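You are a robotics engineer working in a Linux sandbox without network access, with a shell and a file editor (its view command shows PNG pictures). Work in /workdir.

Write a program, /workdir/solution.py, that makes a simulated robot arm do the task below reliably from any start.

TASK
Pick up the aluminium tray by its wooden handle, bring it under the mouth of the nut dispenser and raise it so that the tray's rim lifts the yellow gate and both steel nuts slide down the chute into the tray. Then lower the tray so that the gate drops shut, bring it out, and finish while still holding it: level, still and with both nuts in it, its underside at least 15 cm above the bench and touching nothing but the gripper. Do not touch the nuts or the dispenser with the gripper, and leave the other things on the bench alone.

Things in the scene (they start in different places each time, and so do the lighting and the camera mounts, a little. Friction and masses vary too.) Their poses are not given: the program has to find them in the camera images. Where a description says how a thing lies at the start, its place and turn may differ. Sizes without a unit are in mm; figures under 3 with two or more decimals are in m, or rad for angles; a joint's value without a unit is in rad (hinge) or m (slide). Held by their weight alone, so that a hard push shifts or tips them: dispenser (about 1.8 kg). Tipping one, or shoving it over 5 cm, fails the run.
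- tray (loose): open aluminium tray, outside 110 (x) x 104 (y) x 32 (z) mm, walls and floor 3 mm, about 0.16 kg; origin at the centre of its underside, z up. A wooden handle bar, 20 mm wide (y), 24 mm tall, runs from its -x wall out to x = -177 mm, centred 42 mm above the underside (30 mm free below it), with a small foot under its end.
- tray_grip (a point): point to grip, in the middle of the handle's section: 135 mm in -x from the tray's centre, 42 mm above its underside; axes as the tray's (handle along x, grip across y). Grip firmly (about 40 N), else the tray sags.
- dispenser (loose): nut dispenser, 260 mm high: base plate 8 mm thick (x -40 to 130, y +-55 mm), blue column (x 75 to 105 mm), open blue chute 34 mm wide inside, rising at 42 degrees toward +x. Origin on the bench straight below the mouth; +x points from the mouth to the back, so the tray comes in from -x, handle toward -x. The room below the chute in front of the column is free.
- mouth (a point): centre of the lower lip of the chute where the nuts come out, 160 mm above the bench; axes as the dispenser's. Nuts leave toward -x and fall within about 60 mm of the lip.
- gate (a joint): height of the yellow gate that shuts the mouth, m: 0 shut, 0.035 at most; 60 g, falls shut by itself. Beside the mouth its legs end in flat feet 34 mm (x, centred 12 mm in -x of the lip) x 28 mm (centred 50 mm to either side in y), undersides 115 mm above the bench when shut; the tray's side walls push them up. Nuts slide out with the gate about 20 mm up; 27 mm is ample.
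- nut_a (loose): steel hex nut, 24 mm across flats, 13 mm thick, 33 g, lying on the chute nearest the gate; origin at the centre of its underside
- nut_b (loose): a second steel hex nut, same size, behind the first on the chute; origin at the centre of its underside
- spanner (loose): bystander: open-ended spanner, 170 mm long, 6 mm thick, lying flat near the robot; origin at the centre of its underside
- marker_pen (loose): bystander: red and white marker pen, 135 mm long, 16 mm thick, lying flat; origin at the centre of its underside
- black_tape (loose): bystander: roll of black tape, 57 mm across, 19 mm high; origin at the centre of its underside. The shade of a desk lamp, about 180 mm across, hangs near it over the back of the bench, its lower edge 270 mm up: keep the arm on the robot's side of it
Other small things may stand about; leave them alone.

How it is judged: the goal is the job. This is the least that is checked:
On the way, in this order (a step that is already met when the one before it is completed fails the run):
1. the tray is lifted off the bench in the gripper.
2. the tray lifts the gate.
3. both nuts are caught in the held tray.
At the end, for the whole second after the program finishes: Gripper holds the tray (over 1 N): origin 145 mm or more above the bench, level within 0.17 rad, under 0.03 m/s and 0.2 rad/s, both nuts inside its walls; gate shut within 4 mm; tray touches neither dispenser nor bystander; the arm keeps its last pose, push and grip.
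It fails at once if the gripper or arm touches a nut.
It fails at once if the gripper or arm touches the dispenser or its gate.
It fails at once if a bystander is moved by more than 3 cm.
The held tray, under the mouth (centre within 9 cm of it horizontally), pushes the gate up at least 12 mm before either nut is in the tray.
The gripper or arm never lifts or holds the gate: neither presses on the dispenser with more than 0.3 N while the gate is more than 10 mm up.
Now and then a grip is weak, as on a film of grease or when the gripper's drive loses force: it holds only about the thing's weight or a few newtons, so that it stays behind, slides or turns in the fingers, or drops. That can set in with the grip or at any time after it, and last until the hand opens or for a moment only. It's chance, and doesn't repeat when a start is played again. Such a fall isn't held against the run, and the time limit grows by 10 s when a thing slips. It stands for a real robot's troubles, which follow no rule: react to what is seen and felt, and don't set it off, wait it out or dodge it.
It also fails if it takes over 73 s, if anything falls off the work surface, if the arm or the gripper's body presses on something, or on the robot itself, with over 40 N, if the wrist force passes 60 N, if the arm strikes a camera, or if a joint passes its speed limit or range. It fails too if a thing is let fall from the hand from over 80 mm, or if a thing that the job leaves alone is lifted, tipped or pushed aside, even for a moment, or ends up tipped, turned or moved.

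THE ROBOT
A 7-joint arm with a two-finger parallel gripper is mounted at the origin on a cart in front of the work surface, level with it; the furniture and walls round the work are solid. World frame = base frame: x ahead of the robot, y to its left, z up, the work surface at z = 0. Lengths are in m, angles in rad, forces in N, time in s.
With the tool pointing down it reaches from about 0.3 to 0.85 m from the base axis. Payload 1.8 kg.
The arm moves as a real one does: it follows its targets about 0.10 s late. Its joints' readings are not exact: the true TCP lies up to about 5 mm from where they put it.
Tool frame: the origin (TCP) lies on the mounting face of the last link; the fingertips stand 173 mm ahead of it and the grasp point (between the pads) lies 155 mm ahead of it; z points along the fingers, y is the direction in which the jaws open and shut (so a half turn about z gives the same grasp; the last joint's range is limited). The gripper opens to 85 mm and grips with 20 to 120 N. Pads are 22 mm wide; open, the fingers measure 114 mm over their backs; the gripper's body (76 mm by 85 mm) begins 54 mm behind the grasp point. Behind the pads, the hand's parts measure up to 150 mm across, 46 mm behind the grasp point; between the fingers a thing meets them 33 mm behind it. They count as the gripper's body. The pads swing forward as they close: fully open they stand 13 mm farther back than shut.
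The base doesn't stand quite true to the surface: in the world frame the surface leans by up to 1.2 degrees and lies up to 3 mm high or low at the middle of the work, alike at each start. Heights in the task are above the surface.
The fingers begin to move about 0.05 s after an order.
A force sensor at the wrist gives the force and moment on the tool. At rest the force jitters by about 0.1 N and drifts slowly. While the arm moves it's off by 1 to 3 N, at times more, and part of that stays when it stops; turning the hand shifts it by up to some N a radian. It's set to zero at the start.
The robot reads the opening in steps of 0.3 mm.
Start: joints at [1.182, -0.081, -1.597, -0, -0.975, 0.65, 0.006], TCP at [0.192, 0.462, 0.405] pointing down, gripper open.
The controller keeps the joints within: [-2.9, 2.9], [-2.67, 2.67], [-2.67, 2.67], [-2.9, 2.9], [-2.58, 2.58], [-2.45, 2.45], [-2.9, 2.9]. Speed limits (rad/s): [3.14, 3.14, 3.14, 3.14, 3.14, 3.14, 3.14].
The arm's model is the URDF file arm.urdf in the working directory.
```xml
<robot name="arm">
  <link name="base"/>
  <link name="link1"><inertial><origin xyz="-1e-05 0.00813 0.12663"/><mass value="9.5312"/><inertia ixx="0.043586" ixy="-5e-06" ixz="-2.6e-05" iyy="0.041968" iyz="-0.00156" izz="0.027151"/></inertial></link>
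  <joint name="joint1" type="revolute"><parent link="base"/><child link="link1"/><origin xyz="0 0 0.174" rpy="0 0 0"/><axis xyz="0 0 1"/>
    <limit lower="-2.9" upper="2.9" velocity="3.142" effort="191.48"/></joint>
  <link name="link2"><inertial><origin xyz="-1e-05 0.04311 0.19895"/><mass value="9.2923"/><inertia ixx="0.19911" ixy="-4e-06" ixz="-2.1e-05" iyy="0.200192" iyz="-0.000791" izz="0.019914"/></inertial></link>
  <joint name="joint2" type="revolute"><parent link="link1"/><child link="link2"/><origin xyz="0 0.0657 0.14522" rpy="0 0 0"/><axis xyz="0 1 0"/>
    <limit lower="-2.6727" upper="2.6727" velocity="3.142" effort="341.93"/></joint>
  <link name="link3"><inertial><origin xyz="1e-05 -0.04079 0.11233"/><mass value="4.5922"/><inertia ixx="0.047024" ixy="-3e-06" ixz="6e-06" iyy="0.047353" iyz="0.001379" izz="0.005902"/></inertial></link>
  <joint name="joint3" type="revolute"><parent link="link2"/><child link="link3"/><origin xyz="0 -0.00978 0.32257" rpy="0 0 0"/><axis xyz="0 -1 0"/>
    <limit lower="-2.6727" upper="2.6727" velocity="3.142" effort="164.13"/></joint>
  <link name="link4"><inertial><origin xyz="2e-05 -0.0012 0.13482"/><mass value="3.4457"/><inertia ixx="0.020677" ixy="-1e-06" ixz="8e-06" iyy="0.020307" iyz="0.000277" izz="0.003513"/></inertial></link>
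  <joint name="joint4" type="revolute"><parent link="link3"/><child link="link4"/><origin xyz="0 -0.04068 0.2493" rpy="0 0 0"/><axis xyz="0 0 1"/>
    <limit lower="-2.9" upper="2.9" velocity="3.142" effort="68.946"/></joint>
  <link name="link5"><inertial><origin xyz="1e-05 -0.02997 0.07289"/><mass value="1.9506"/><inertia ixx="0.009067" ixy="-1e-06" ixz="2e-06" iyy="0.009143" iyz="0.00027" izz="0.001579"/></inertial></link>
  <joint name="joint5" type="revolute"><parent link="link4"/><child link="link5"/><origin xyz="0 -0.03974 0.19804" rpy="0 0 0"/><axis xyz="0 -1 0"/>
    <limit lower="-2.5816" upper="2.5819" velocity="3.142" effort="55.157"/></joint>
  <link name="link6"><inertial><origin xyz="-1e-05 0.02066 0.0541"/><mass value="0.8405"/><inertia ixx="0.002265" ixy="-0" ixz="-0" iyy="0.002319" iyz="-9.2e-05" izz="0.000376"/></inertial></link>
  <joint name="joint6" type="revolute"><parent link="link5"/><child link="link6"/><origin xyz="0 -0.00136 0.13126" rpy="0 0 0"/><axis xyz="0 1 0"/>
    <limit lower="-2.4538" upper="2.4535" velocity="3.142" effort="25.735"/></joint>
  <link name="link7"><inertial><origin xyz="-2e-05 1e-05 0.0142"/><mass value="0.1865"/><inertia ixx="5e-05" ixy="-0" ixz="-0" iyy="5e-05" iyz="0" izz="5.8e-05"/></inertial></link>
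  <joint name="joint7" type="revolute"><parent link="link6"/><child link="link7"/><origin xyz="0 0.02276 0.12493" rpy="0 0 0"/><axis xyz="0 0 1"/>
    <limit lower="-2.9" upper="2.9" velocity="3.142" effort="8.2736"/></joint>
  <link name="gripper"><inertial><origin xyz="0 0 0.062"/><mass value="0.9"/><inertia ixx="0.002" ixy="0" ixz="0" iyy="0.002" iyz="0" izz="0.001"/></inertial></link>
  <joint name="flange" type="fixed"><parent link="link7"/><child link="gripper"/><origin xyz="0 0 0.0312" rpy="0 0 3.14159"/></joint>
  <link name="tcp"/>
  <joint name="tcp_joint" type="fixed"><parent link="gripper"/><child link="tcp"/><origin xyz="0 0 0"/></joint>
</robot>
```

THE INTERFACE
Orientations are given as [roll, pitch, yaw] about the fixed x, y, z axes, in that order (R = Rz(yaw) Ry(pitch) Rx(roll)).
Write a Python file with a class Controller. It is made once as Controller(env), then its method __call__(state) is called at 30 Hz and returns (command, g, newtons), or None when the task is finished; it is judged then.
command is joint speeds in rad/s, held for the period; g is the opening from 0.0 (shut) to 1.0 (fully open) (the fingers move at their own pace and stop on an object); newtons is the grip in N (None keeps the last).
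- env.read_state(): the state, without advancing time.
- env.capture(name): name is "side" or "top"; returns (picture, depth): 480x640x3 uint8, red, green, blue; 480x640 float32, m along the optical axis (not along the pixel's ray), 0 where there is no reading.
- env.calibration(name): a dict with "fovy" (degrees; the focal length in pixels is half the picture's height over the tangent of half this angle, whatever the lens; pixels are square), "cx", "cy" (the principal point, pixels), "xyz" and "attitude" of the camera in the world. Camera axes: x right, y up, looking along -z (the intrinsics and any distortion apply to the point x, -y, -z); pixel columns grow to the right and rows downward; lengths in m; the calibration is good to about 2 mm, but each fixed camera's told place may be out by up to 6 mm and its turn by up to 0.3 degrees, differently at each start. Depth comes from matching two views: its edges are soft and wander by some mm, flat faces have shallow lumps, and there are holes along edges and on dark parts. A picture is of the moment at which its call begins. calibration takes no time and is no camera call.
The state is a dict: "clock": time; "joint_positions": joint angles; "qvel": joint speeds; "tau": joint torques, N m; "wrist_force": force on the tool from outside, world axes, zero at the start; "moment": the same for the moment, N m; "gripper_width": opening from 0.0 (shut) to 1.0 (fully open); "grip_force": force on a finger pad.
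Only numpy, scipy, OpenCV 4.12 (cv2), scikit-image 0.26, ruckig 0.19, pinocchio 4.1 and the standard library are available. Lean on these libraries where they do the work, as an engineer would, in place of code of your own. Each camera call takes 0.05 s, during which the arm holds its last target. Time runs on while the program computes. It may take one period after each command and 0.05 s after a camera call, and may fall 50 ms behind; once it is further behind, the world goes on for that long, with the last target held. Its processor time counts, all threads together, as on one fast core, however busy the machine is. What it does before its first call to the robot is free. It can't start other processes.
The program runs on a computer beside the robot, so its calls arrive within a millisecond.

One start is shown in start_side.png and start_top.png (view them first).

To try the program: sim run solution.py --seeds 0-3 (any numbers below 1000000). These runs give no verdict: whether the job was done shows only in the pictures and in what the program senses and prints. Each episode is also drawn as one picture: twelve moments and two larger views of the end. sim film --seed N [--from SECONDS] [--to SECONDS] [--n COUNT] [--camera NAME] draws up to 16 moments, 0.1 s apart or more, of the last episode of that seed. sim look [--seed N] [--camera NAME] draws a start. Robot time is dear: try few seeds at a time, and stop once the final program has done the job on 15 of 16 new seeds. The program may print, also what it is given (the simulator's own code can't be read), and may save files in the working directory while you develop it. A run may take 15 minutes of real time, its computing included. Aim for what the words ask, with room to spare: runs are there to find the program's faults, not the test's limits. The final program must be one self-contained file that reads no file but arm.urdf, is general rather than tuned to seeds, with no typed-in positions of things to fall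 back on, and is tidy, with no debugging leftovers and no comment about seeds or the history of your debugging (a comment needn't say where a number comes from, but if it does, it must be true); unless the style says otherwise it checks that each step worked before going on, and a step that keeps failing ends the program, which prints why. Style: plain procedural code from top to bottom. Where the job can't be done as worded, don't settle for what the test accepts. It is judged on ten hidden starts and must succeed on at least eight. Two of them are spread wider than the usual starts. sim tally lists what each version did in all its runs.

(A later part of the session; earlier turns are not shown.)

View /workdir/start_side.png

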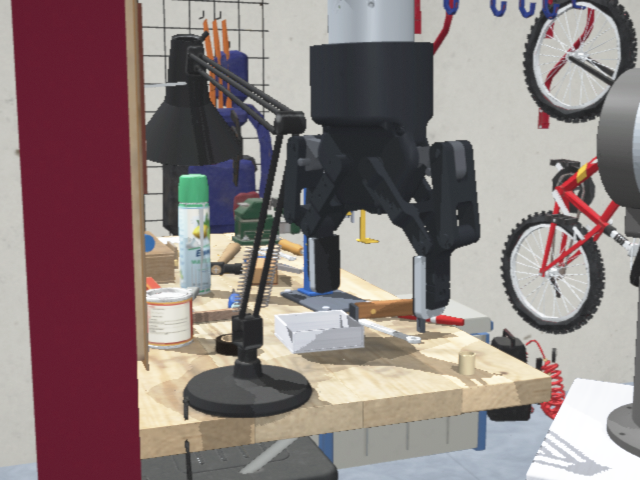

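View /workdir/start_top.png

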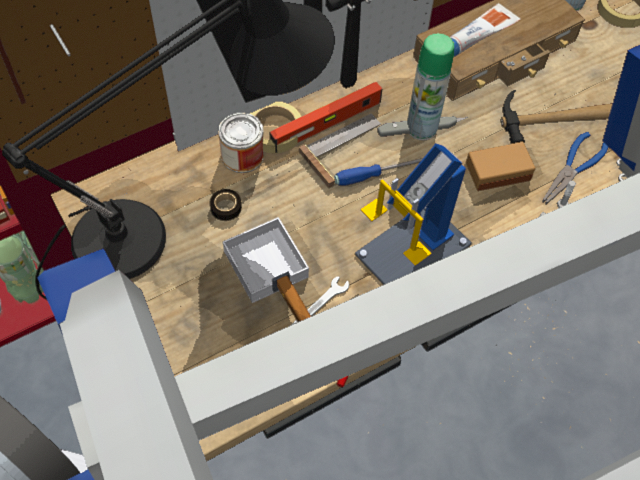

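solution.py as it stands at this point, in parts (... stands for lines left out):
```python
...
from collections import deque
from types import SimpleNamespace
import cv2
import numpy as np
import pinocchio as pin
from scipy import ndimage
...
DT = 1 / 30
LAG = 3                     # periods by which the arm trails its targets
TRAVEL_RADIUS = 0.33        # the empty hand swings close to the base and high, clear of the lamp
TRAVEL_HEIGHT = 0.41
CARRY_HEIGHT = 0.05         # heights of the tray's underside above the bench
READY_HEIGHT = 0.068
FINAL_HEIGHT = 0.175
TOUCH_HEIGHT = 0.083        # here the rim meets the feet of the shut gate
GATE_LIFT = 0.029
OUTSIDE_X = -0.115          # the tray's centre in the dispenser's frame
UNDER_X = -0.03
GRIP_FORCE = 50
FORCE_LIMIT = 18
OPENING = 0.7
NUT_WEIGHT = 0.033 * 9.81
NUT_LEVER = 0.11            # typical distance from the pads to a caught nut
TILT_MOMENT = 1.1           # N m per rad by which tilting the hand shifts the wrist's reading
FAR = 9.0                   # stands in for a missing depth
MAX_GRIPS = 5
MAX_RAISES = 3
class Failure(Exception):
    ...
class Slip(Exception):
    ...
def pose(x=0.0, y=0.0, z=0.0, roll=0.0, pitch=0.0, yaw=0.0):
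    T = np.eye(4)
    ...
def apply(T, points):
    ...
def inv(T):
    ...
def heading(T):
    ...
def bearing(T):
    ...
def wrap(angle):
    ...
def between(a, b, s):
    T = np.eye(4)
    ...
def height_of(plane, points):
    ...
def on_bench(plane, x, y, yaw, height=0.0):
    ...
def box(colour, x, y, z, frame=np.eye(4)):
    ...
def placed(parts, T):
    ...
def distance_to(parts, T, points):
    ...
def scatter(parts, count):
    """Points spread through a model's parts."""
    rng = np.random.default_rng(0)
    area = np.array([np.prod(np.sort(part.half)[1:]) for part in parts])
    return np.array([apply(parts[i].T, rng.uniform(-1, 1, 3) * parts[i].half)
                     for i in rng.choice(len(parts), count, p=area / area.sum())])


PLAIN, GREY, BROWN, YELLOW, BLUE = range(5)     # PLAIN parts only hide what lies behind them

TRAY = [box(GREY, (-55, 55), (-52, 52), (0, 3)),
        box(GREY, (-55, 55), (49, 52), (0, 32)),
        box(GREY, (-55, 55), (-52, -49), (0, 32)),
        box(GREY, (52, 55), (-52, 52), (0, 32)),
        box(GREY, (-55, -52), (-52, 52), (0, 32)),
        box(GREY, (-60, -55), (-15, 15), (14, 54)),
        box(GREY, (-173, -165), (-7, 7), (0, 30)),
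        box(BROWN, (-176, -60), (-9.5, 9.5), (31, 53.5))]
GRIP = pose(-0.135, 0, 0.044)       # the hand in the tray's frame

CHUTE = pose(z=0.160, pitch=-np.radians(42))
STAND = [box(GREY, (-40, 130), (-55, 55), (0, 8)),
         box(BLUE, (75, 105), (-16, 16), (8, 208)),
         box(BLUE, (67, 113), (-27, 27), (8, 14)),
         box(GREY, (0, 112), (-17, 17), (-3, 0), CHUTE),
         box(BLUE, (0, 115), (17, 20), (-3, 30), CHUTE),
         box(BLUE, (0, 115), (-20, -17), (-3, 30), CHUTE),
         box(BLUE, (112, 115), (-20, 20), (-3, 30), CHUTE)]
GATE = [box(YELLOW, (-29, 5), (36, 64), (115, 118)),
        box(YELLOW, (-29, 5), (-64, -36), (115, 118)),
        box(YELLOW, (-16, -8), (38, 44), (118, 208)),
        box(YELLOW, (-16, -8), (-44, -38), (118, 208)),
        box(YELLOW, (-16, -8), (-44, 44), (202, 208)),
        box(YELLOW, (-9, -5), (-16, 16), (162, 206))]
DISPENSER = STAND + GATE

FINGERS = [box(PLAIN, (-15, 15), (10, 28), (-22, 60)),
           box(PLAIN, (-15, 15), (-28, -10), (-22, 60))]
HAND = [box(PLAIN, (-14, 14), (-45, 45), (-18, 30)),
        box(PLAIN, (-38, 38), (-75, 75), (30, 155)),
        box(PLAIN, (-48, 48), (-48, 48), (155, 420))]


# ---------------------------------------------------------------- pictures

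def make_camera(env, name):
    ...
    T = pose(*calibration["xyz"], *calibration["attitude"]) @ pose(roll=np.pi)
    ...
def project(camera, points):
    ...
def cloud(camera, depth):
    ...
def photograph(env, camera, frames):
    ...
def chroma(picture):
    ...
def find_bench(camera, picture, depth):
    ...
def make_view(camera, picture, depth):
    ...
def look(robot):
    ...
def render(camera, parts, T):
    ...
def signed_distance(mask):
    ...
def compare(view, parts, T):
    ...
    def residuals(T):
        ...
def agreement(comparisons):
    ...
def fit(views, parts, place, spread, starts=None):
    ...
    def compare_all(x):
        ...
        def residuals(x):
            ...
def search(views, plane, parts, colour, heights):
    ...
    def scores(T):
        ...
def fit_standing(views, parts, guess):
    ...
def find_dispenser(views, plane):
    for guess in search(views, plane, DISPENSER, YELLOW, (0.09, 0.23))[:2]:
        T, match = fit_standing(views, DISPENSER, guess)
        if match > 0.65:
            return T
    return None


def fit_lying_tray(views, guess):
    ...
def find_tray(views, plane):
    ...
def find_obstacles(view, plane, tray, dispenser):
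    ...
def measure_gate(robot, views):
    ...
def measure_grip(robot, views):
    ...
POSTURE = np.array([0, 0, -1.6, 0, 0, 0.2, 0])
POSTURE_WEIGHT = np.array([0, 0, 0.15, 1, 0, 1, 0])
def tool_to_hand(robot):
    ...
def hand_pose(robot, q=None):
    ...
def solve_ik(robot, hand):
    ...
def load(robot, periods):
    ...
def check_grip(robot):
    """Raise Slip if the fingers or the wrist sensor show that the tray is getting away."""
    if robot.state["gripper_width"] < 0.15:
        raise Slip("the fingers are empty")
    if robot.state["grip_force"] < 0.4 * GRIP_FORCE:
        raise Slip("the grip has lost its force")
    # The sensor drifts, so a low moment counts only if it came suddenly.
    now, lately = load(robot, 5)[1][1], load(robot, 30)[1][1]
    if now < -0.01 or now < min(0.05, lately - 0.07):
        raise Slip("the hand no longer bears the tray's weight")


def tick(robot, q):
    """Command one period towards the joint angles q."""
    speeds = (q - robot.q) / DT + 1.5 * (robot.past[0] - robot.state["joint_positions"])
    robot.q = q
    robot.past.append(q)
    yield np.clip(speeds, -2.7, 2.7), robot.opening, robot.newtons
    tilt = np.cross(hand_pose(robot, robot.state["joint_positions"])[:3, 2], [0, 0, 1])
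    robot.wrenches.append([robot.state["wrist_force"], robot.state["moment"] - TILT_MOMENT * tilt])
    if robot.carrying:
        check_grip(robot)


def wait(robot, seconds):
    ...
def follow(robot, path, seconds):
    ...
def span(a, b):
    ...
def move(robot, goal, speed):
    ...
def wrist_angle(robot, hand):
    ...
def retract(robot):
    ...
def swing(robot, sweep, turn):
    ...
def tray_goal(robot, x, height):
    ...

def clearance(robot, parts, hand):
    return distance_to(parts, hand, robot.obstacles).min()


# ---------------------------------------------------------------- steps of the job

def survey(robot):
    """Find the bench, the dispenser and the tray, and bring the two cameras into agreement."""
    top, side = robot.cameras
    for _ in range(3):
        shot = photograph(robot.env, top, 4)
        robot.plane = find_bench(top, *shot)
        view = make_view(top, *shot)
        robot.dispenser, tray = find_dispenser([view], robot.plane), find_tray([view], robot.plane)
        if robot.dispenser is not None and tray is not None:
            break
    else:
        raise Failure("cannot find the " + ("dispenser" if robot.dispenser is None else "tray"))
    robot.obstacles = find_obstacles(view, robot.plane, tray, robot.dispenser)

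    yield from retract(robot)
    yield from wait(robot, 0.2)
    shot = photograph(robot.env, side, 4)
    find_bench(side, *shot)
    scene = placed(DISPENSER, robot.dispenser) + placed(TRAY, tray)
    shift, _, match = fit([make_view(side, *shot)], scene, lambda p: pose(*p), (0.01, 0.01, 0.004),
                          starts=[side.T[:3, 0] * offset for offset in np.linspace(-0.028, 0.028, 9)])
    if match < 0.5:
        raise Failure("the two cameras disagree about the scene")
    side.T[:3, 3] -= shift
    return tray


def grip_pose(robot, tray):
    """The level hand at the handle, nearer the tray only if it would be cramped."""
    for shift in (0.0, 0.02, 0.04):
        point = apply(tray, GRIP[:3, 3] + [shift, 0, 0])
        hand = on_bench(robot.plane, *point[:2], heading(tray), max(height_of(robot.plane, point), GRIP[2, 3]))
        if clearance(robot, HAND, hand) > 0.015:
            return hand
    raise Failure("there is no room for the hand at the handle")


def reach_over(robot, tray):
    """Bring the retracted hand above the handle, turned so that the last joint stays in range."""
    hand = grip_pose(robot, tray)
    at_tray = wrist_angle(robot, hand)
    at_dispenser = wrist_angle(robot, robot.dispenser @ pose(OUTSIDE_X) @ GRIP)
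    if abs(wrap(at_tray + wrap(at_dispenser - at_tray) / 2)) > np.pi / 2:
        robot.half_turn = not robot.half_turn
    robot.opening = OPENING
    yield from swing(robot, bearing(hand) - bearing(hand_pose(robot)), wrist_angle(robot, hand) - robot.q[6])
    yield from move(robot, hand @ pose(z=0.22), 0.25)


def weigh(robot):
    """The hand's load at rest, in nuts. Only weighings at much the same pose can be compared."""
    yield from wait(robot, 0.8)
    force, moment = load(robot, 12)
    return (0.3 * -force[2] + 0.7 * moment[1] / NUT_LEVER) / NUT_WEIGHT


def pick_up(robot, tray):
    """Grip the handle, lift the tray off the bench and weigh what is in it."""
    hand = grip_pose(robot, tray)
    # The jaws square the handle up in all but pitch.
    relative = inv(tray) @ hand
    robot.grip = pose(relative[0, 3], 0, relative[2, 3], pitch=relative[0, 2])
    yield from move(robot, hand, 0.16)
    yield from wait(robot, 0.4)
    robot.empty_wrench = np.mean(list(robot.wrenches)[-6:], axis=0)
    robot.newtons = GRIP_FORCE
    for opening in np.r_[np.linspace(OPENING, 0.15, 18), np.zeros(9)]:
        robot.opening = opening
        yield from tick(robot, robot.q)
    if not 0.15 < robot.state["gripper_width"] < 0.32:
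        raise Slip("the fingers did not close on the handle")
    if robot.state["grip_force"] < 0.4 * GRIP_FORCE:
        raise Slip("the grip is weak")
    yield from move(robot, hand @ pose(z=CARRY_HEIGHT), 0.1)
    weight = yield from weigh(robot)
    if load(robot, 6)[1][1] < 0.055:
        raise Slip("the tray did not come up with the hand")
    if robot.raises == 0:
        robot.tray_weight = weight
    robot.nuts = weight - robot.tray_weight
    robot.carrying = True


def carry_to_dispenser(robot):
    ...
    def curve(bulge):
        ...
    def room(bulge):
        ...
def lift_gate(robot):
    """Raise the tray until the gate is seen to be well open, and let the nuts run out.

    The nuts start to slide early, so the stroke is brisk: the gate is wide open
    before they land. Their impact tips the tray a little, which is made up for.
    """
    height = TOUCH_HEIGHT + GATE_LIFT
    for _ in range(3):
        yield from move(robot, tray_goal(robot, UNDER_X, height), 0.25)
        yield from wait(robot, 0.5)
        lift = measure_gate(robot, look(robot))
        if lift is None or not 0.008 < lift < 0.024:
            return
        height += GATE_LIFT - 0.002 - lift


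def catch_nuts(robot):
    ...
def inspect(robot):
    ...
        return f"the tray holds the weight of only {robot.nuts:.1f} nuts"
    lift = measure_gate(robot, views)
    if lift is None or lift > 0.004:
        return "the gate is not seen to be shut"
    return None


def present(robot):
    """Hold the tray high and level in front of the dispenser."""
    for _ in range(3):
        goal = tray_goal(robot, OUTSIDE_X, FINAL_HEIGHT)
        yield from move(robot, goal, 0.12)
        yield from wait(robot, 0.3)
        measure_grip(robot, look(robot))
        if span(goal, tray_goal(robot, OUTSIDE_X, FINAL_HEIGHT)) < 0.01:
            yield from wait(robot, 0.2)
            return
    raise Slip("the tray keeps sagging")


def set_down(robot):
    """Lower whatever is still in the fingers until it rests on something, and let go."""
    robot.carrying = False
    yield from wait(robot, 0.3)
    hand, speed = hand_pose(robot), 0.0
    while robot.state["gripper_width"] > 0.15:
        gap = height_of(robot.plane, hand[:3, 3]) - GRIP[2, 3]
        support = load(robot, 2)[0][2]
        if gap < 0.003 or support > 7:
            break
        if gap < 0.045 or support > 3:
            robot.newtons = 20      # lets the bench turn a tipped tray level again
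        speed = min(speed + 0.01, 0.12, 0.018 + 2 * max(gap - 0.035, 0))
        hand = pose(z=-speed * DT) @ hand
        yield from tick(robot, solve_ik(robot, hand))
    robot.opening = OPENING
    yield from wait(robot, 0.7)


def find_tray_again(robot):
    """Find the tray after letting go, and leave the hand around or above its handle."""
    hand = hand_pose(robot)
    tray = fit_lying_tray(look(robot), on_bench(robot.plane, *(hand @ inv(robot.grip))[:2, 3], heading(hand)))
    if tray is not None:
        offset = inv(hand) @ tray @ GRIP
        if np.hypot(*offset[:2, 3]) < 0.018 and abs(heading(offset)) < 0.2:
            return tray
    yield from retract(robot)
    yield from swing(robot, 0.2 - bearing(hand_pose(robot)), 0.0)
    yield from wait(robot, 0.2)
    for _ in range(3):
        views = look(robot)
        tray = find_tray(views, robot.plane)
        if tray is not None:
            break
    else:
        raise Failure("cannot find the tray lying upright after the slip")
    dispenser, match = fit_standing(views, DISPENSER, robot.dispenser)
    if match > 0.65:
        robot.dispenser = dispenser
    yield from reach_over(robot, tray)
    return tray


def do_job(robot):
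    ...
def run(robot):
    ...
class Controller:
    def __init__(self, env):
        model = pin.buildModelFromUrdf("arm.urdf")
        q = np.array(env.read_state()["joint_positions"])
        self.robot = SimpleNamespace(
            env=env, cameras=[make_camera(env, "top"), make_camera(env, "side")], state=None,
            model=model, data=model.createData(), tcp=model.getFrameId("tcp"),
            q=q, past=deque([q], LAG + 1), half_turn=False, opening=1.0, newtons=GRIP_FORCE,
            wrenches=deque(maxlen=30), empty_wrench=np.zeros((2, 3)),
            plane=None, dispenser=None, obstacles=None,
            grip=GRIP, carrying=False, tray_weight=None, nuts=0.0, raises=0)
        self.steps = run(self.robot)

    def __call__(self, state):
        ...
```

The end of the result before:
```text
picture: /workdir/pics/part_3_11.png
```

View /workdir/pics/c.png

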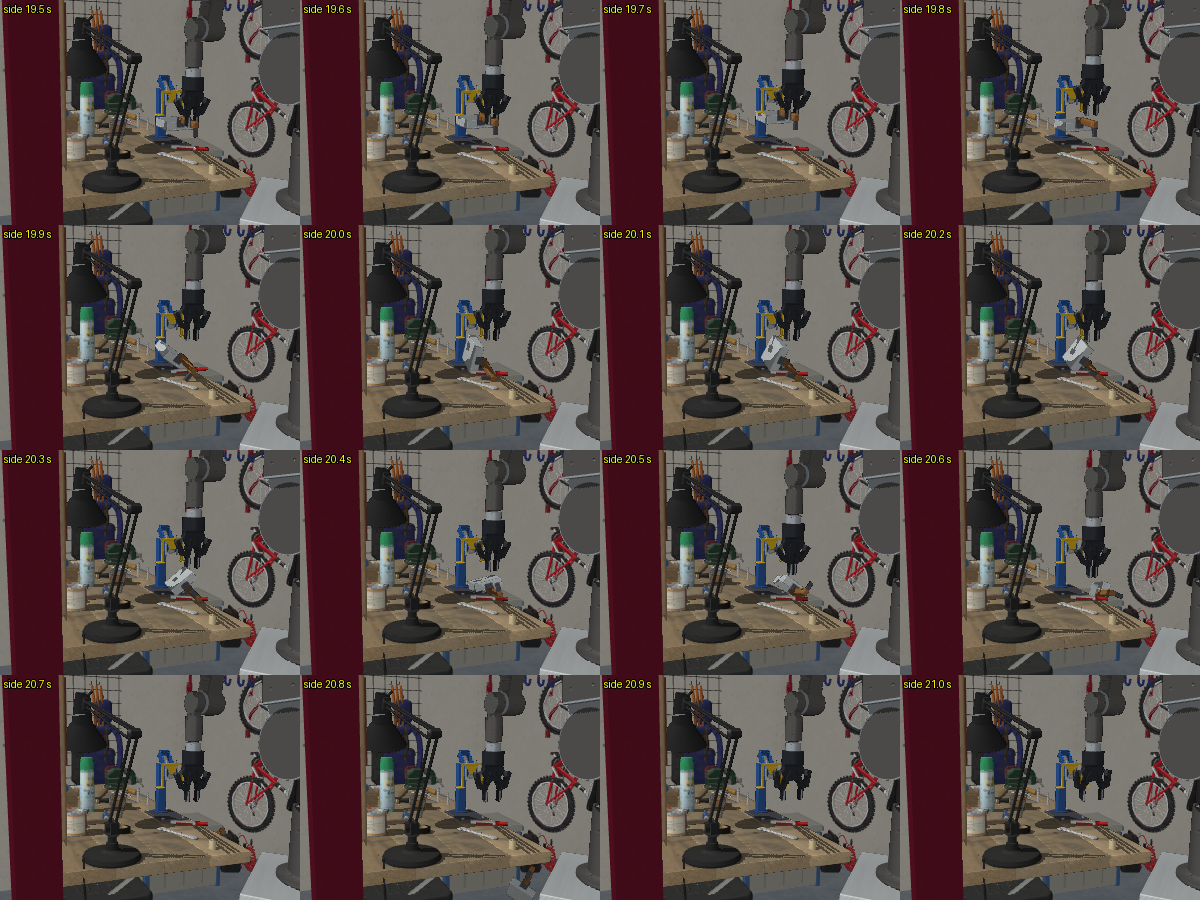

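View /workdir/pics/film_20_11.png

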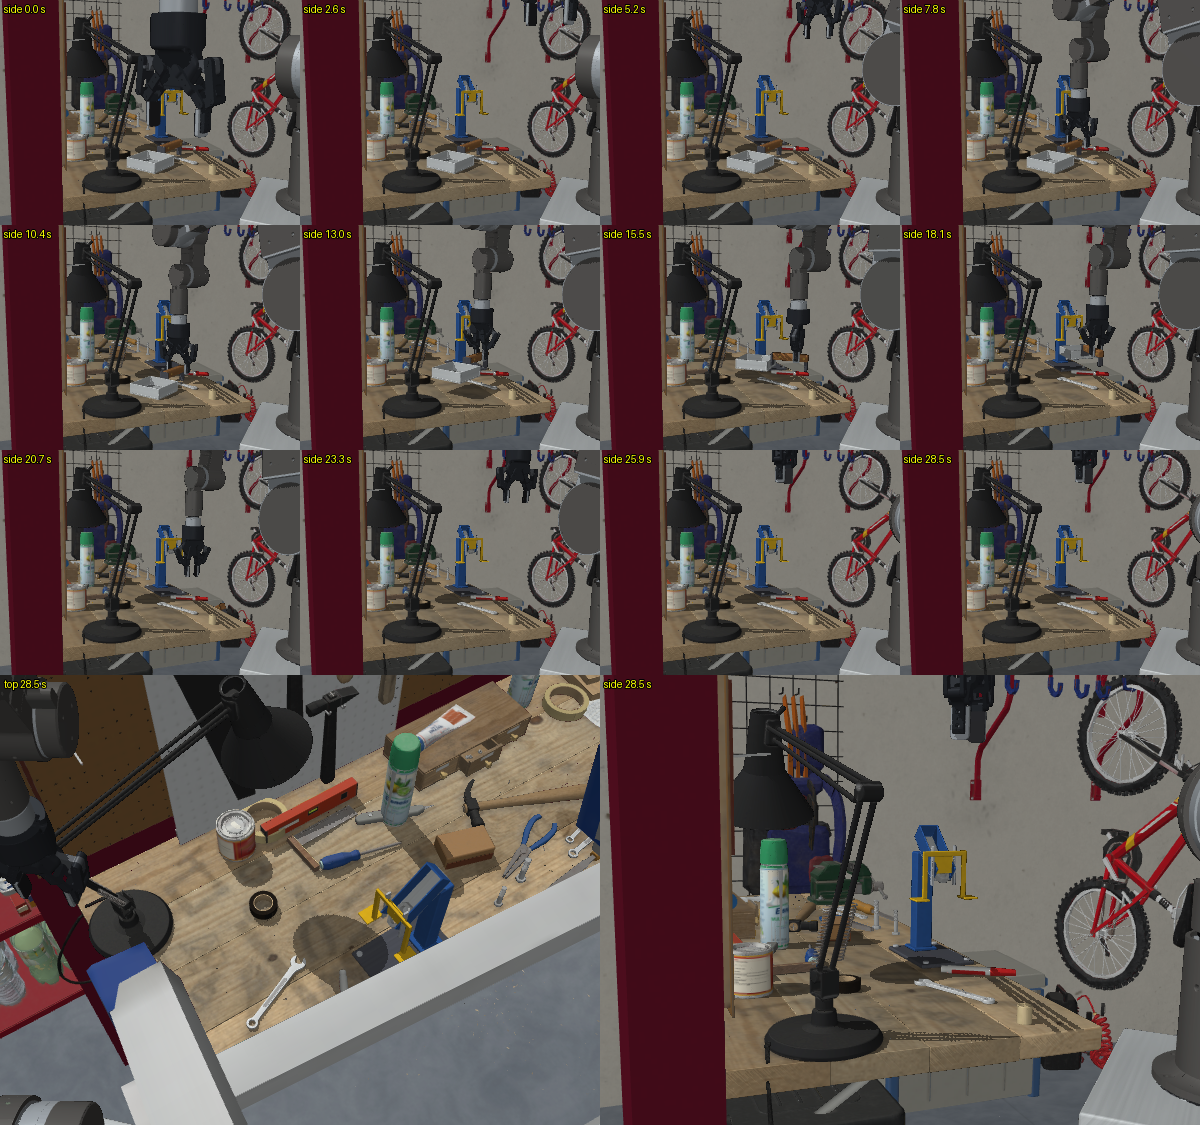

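```bash
cd /workdir; sim film --seed 11 --from 19.6 --to 20.1 --n 6 --camera side; f=$(ls -t pics | head -1); sim film --seed 11 --from 19.6 --to 20.1 --n 6 --camera top;  g=$(ls -t pics | head -1); python - <<E
import cv2,numpy as np,pickle
R=[]
for f,(x0,x1,y0,y1) in(('$f',(.47,.72,.36,.72)),('$g',(.48,.73,.38,.74))):
    a=cv2.imread('pics/'+f);print(a.shape);nc=round(np.sqrt(6*a.shape[1]/a.shape[0]*.75)+.2);nc=4 if a.shape[0]==450 else nc
    w=a.shape[1]//nc;h=w*3//4
    T=[cv2.resize(a[i//nc*h:,i%nc*w:][int(y0*h):int(y1*h),int(x0*w):int(x1*w)],(560,600),interpolation=cv2.INTER_CUBIC) for i in range(6)]
    R+=[np.hstack(T[:3]),np.hstack(T[3:])]
cv2.imwrite('pics/c.png',np.vstack(R))
L=pickle.load(open('data/r13291.pkl','rb'))[0]
for l in L:
    if 19.3<l['clock']<20.1: R=l['H'][:3,:3];print('%.2f z %.4f'%(l['clock'],l['H'][2,3]),(R.T@l['wrist_force']).round(1),(R.T@l['moment']).round(2),round(l['grip_force'],1),round(l['gripper_width'],3))
E
```

View /workdir/pics/c.png

```text
picture: /workdir/pics/part_4_11.png
picture: /workdir/pics/part_5_11.png
(600, 1200, 3)
(600, 1200, 3)
19.32 z 0.1146 [-0.9  0.4 -1.1] [-0.    0.11  0.01] 49.4 0.224
19.35 z 0.1146 [-1.   0.2 -1.2] [-0.01  0.12  0.01] 49.4 0.224
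19.38 z 0.1146 [-1.1  0.3 -1.4] [-0.    0.11  0.01] 49.4 0.224
19.42 z 0.1146 [-1.1  0.3 -1.4] [-0.    0.11  0.01] 49.4 0.224
19.45 z 0.1147 [-1.1  0.  -1.6] [-0.01  0.11  0.01] 49.4 0.224
19.48 z 0.1151 [-1.2 -0.1 -1.7] [-0.    0.13  0.01] 49.4 0.224
19.52 z 0.1159 [-1.5  0.  -1.9] [-0.01  0.16  0.01] 49.4 0.224
19.55 z 0.1174 [-0.8 -0.2 -2.7] [0.01 0.08 0.  ] 49.4 0.224
19.58 z 0.1202 [-0.5 -0.6 -3.5] [0.01 0.07 0.01] 49.4 0.224
19.62 z 0.1245 [-1.  -0.3 -2.2] [-0.01  0.16  0.  ] 49.4 0.224
19.65 z 0.1300 [ 0.  -0.2 -2.4] [ 0.1   0.23 -0.01] 49.3 0.224
19.68 z 0.1361 [-1.7 -0.3 -1.8] [ 0.06  0.36 -0.01] 49.4 0.224
19.72 z 0.1422 [-2.4 -0.4 -0.3] [-0.04  0.08  0.02] 0.2 0.243
19.75 z 0.1482 [-0.1  1.5 -0.5] [-0.01  0.   -0.  ] 0.0 0.288
19.78 z 0.1535 [0.2 0.2 1.1] [-0.01 -0.01  0.01] 0.0 0.3
19.82 z 0.1571 [0.3 0.1 1.7] [-0.   -0.03  0.  ] 0.0 0.3
19.85 z 0.1584 [0.2 0.3 1.6] [ 0.01 -0.07  0.  ] 0.0 0.3
19.88 z 0.1577 [ 0.3 -0.4  0.5] [-0.   -0.05  0.01] 0.0 0.3
19.92 z 0.1563 [-0.8 -0.3 -0.2] [-0.01  0.05  0.  ] 0.0 0.3
19.95 z 0.1557 [-1.7 -0.  -1.4] [-0.02  0.08  0.01] 0.0 0.3
19.98 z 0.1564 [-2.  -0.2 -0.6] [-0.03  0.09  0.01] 0.0 0.3
20.02 z 0.1575 [-0.5  0.3  0.5] [-0.01 -0.03  0.01] 0.0 0.3
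20.05 z 0.1578 [0.4 0.2 1.2] [ 0.01 -0.08  0.01] 0.0 0.3
20.08 z 0.1571 [-1.  -0.8 -0. ] [-0.02  0.01  0.01] 0.0 0.3
```

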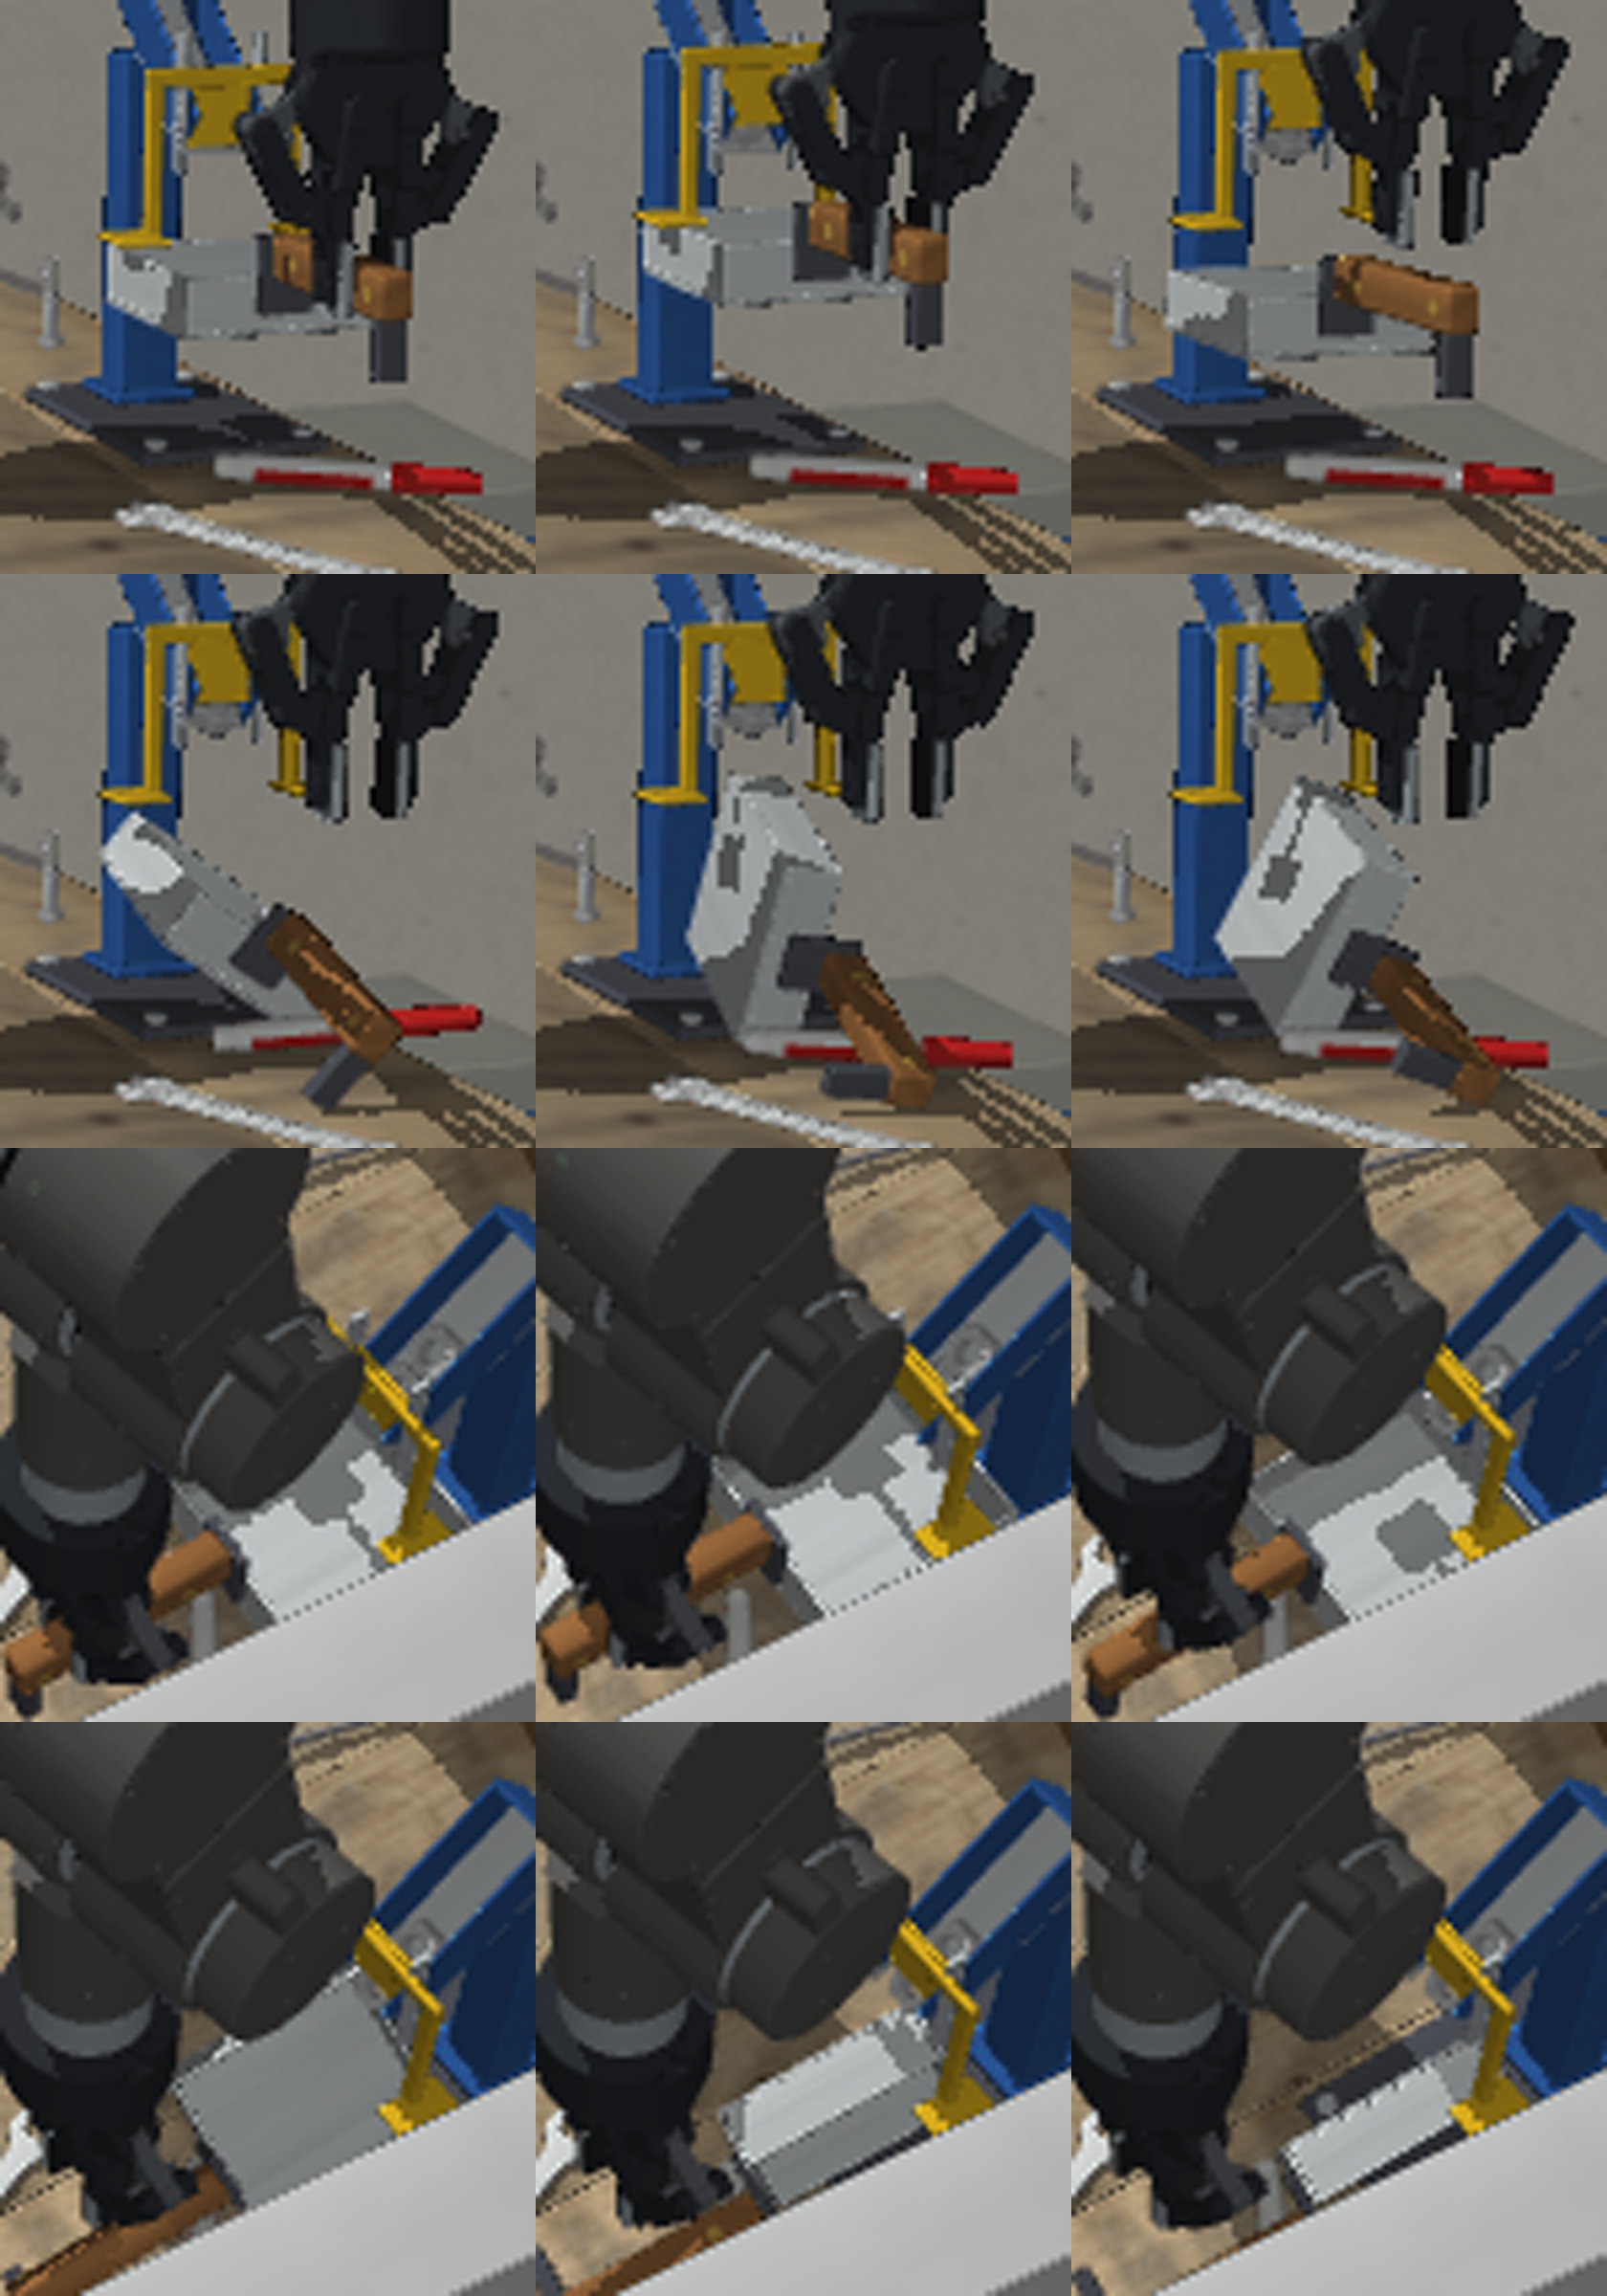

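```bash
cd /workdir; python - <<'E'
s=open('solution.py').read()
def rep(a,b):
    global s
    assert s.count(a)==1,a
    s=s.replace(a,b)
def sect(a,b,t):
    global s
    i=s.index(a);j=s.index(b,i);s=s[:i]+t+s[j:]
rep("GRIP_FORCE = 50","GRIP_FORCE = 42             # much more makes the last joint chatter")
s=s.replace("< 0.4 * GRIP_FORCE","< 0.55 * GRIP_FORCE")
rep('''        support = load(robot, 2)[0][2]
        if gap < 0.003 or support > 7:
            break
        if gap < 0.045 or support > 3:
            robot.newtons = 20      # lets the bench turn a tipped tray level again
''','''        if gap < 0.003 or load(robot, 2)[0][2] > 7:
            break
''')
rep("    robot.newtons = GRIP_FORCE\n","")
rep("robot.opening, robot.newtons","robot.opening, GRIP_FORCE")
rep(", newtons=GRIP_FORCE,",",")
rep('''        box(PLAIN, (-38, 38), (-75, 75), (30, 155)),
''','''        box(PLAIN, (-22, 22), (-75, 75), (30, 110)),
        box(PLAIN, (-38, 38), (-43, 43), (54, 155)),
''')
sect("def survey","def reach_over",'''def survey(robot):
    """Find the bench, the dispenser and the tray, and bring the two cameras into agreement."""
    top, side = robot.cameras
    for _ in range(3):
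        shot = photograph(robot.env, top, 4)
        robot.plane = find_bench(top, *shot)
        top_view = make_view(top, *shot)
        robot.dispenser = find_dispenser([top_view], robot.plane)
        if robot.dispenser is not None:
            break
    else:
        raise Failure("cannot find the dispenser")
    tray = find_tray([top_view], robot.plane)

    yield from retract(robot)       # out of the side camera's way
    yield from wait(robot, 0.2)
    shot = photograph(robot.env, side, 4)
    find_bench(side, *shot)
    scene = placed(DISPENSER, robot.dispenser) + ([] if tray is None else placed(TRAY, tray))
    shift, _, match = fit([make_view(side, *shot)], scene, lambda p: pose(*p), (0.01, 0.01, 0.004),
                          starts=np.outer(np.linspace(-0.028, 0.028, 9), side.T[:3, 0]))
    if match < 0.5:
        raise Failure("the two cameras disagree about the scene")
    side.T[:3, 3] -= shift

    if tray is None:
        tray = search_for_tray(robot)
    robot.obstacles = find_obstacles(top_view, robot.plane, tray, robot.dispenser)
    return tray


def search_for_tray(robot):
    for _ in range(3):
        tray = find_tray(look(robot), robot.plane)
        if tray is not None:
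            return tray
    raise Failure("cannot find the tray standing upright on the bench")


def grip_pose(robot, tray):
    """The level hand at the handle, nearer the tray only if it would be cramped."""
    hands = []
    for shift in (0.0, 0.02, 0.04):
        point = apply(tray, GRIP[:3, 3] + [shift, 0, 0])
        height = max(height_of(robot.plane, point), GRIP[2, 3])
        hands.append(on_bench(robot.plane, *point[:2], heading(tray), height))
    hand = max(hands, key=lambda hand: min(clearance(robot, HAND, hand), 0.02))
    if clearance(robot, HAND, hand) < 0.003:
        raise Failure("there is no room for the hand at the handle")
    return hand


''')
sect('''    for _ in range(3):
        views = look(robot)
        tray = find_tray(views''','''    if match > 0.65:
        robot.dispenser = dispenser''','''    tray = search_for_tray(robot)
    dispenser, match = fit_standing(look(robot), DISPENSER, robot.dispenser)
''')
sect("def present","def set_down",'''def is_still(robot):
    """Watch the joints for a moment."""
    speeds = []
    for _ in range(6):
        yield from tick(robot, robot.q)
        speeds.append(robot.state["qvel"])
    speeds = np.abs(speeds)
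    return speeds[:, :6].max() < 0.03 and speeds[:, 6].max() < 0.12


def present(robot):
    """Hold the tray high, level and still in front of the dispenser."""
    for _ in range(3):
        goal = tray_goal(robot, OUTSIDE_X, FINAL_HEIGHT)
        yield from move(robot, goal, 0.12)
        yield from wait(robot, 0.3)
        measure_grip(robot, look(robot))
        if span(goal, tray_goal(robot, OUTSIDE_X, FINAL_HEIGHT)) < 0.01 and (yield from is_still(robot)):
            return
    raise Failure("the tray does not come to rest level")


''')
open('solution.py','w').write(s)
E
cat > stress.py <<'E'
import pickle,glob,copy,sys
from solution import *
def one(n):
    try:L,S,F,cams,plane,D,obs=pickle.load(open(n,'rb'))
    except: return ''
    im,dep=np.float32(S[0][2]),np.float32(S[0][3]);cam=cams[0];out=n+'\n'
    v=make_view(cam,im,dep);T=find_tray([v],plane);D=find_dispenser([v],plane)
    r=SimpleNamespace(plane=plane,obstacles=find_obstacles(v,plane,T,D))
    out+='  clear grip %.3f stage %.3f under %.3f final %.3f n=%d\n'%(clearance(r,HAND,T@GRIP),*[clearance(r,HAND,D@pose(x,0,h)@GRIP) for x,h in((OUTSIDE_X,.05),(UNDER_X,.11),(OUTSIDE_X,.175))],len(r.obstacles))
    beam=cv2.dilate(np.uint8((dep>0)&(dep<.6)),np.ones((9,9)));beam[:,:230]=0
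    beam=beam|cv2.dilate(np.uint8((dep>0)&(dep<.6)),np.ones((9,9)))*(np.arange(480)[:,None]>400).astype(np.uint8)
    for sh,g in((25,(1,1,1)),(50,(1,1,1)),(0,(1.06,1,.9)),(0,(.93,1,1.07)),(0,(.55,.55,.55)),(0,(1.5,1.5,1.5))):
        i2=np.clip(im*np.float32(g),0,255);d2=dep.copy();m=np.roll(beam,-sh,0)>0
        if sh: i2[m]=170;d2[m]=.4
        c=copy.deepcopy(cam);p=find_bench(c,i2,d2);v2=make_view(c,i2,d2)
        e=lambda A,B:'   NONE     ' if A is None else '%4.1fmm %.3f'%(1e3*np.linalg.norm((A-B)[:3,3]),abs(wrap(heading(A)-heading(B))))
        t=find_tray([v2],p)
        out+='  %2d %s D %s T %s\n'%(sh,g,e(find_dispenser([v2],p),D),e(None if t is None else t@GRIP,T@GRIP))
    return out
from multiprocessing import Pool
print(''.join(Pool(4).map(one,sorted(glob.glob('data/r1*.pkl')))))
E
OMP_NUM_THREADS=1 python stress.py
```

```text
data/r10824.pkl
  clear grip 0.024 stage 0.148 under 0.111 final 0.165 n=4043
  25 (1, 1, 1) D  0.1mm 0.001 T  0.5mm 0.005
  50 (1, 1, 1) D  0.3mm 0.001 T  1.0mm 0.007
   0 (1.06, 1, 0.9) D  0.5mm 0.000 T  0.8mm 0.006
   0 (0.93, 1, 1.07) D  0.3mm 0.000 T  0.3mm 0.000
   0 (0.55, 0.55, 0.55) D  0.4mm 0.001 T  0.8mm 0.007
   0 (1.5, 1.5, 1.5) D  0.1mm 0.000 T  0.7mm 0.000
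data/r10911.pkl
  clear grip 0.020 stage 0.187 under 0.111 final 0.207 n=3563
  25 (1, 1, 1) D  0.1mm 0.000 T  0.0mm 0.001
  50 (1, 1, 1) D  0.7mm 0.006 T  0.1mm 0.000
   0 (1.06, 1, 0.9) D  0.3mm 0.004 T  0.1mm 0.001
   0 (0.93, 1, 1.07) D  1.2mm 0.002 T  0.3mm 0.003
   0 (0.55, 0.55, 0.55) D  0.7mm 0.011 T  0.2mm 0.000
   0 (1.5, 1.5, 1.5) D  0.8mm 0.007 T  0.6mm 0.005
data/r11005.pkl
  clear grip 0.061 stage 0.187 under 0.111 final 0.207 n=3685
  25 (1, 1, 1) D  0.2mm 0.001 T  0.1mm 0.001
  50 (1, 1, 1) D  0.1mm 0.002 T  0.1mm 0.001
   0 (1.06, 1, 0.9) D  0.5mm 0.002 T  0.3mm 0.000
   0 (0.93, 1, 1.07) D  0.4mm 0.001 T  2.1mm 0.017
   0 (0.55, 0.55, 0.55) D  0.2mm 0.000 T  1.2mm 0.008
   0 (1.5, 1.5, 1.5) D  0.1mm 0.000 T  0.2mm 0.001
data/r12115.pkl
  clear grip 0.025 stage 0.187 under 0.111 final 0.207 n=3430
  25 (1, 1, 1) D  0.2mm 0.002 T  0.1mm 0.000
  50 (1, 1, 1) D  0.7mm 0.003 T  1.0mm 0.006
   0 (1.06, 1, 0.9) D  0.5mm 0.000 T  1.0mm 0.007
   0 (0.93, 1, 1.07) D  0.2mm 0.001 T  0.7mm 0.005
   0 (0.55, 0.55, 0.55) D  0.2mm 0.001 T  0.8mm 0.005
   0 (1.5, 1.5, 1.5) D  0.0mm 0.000 T  0.5mm 0.004
data/r12599.pkl
  clear grip 0.096 stage 0.187 under 0.111 final 0.207 n=3746
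  25 (1, 1, 1) D  0.1mm 0.001 T  0.1mm 0.001
  50 (1, 1, 1) D  0.2mm 0.002 T  0.2mm 0.000
   0 (1.06, 1, 0.9) D  0.7mm 0.003 T  0.1mm 0.003
   0 (0.93, 1, 1.07) D  0.7mm 0.002 T  0.1mm 0.001
   0 (0.55, 0.55, 0.55) D  0.3mm 0.001 T  0.2mm 0.000
   0 (1.5, 1.5, 1.5) D  0.2mm 0.002 T  0.0mm 0.000
data/r12918.pkl
  clear grip 0.107 stage 0.187 under 0.111 final 0.207 n=3743
  25 (1, 1, 1) D  0.6mm 0.003 T  0.6mm 0.004
  50 (1, 1, 1) D  1.0mm 0.002 T  0.4mm 0.001
   0 (1.06, 1, 0.9) D  0.4mm 0.001 T  0.6mm 0.002
   0 (0.93, 1, 1.07) D  0.4mm 0.003 T  1.0mm 0.009
   0 (0.55, 0.55, 0.55) D  0.4mm 0.004 T  0.2mm 0.002
   0 (1.5, 1.5, 1.5) D  0.4mm 0.004 T  0.1mm 0.004
data/r13291.pkl
  clear grip 0.076 stage 0.187 under 0.111 final 0.207 n=3611
  25 (1, 1, 1) D  0.9mm 0.009 T  2.3mm 0.016
  50 (1, 1, 1) D  1.1mm 0.002 T 448.6mm 2.232
   0 (1.06, 1, 0.9) D  0.2mm 0.002 T  0.3mm 0.005
   0 (0.93, 1, 1.07) D  0.4mm 0.001 T  0.9mm 0.009
   0 (0.55, 0.55, 0.55) D  1.0mm 0.013 T  0.1mm 0.001
   0 (1.5, 1.5, 1.5) D  0.1mm 0.001 T  0.2mm 0.002
data/r13377.pkl
  clear grip 0.151 stage 0.168 under 0.111 final 0.198 n=3976
  25 (1, 1, 1) D  0.2mm 0.001 T  0.3mm 0.000
  50 (1, 1, 1) D  1.3mm 0.004 T  0.7mm 0.003
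   0 (1.06, 1, 0.9) D  0.2mm 0.004 T  0.0mm 0.001
   0 (0.93, 1, 1.07) D  0.2mm 0.001 T  0.2mm 0.002
   0 (0.55, 0.55, 0.55) D  0.3mm 0.003 T  0.3mm 0.002
   0 (1.5, 1.5, 1.5) D  0.2mm 0.002 T  0.1mm 0.003
data/r13618.pkl
  clear grip 0.116 stage 0.187 under 0.111 final 0.207 n=4040
  25 (1, 1, 1) D  0.3mm 0.003 T  0.1mm 0.000
  50 (1, 1, 1) D  0.9mm 0.000 T  0.2mm 0.000
   0 (1.06, 1, 0.9) D  0.4mm 0.002 T  0.4mm 0.003
   0 (0.93, 1, 1.07) D  0.2mm 0.001 T  0.2mm 0.001
   0 (0.55, 0.55, 0.55) D  0.2mm 0.001 T  0.3mm 0.002
   0 (1.5, 1.5, 1.5) D  0.1mm 0.000 T  0.2mm 0.002
```

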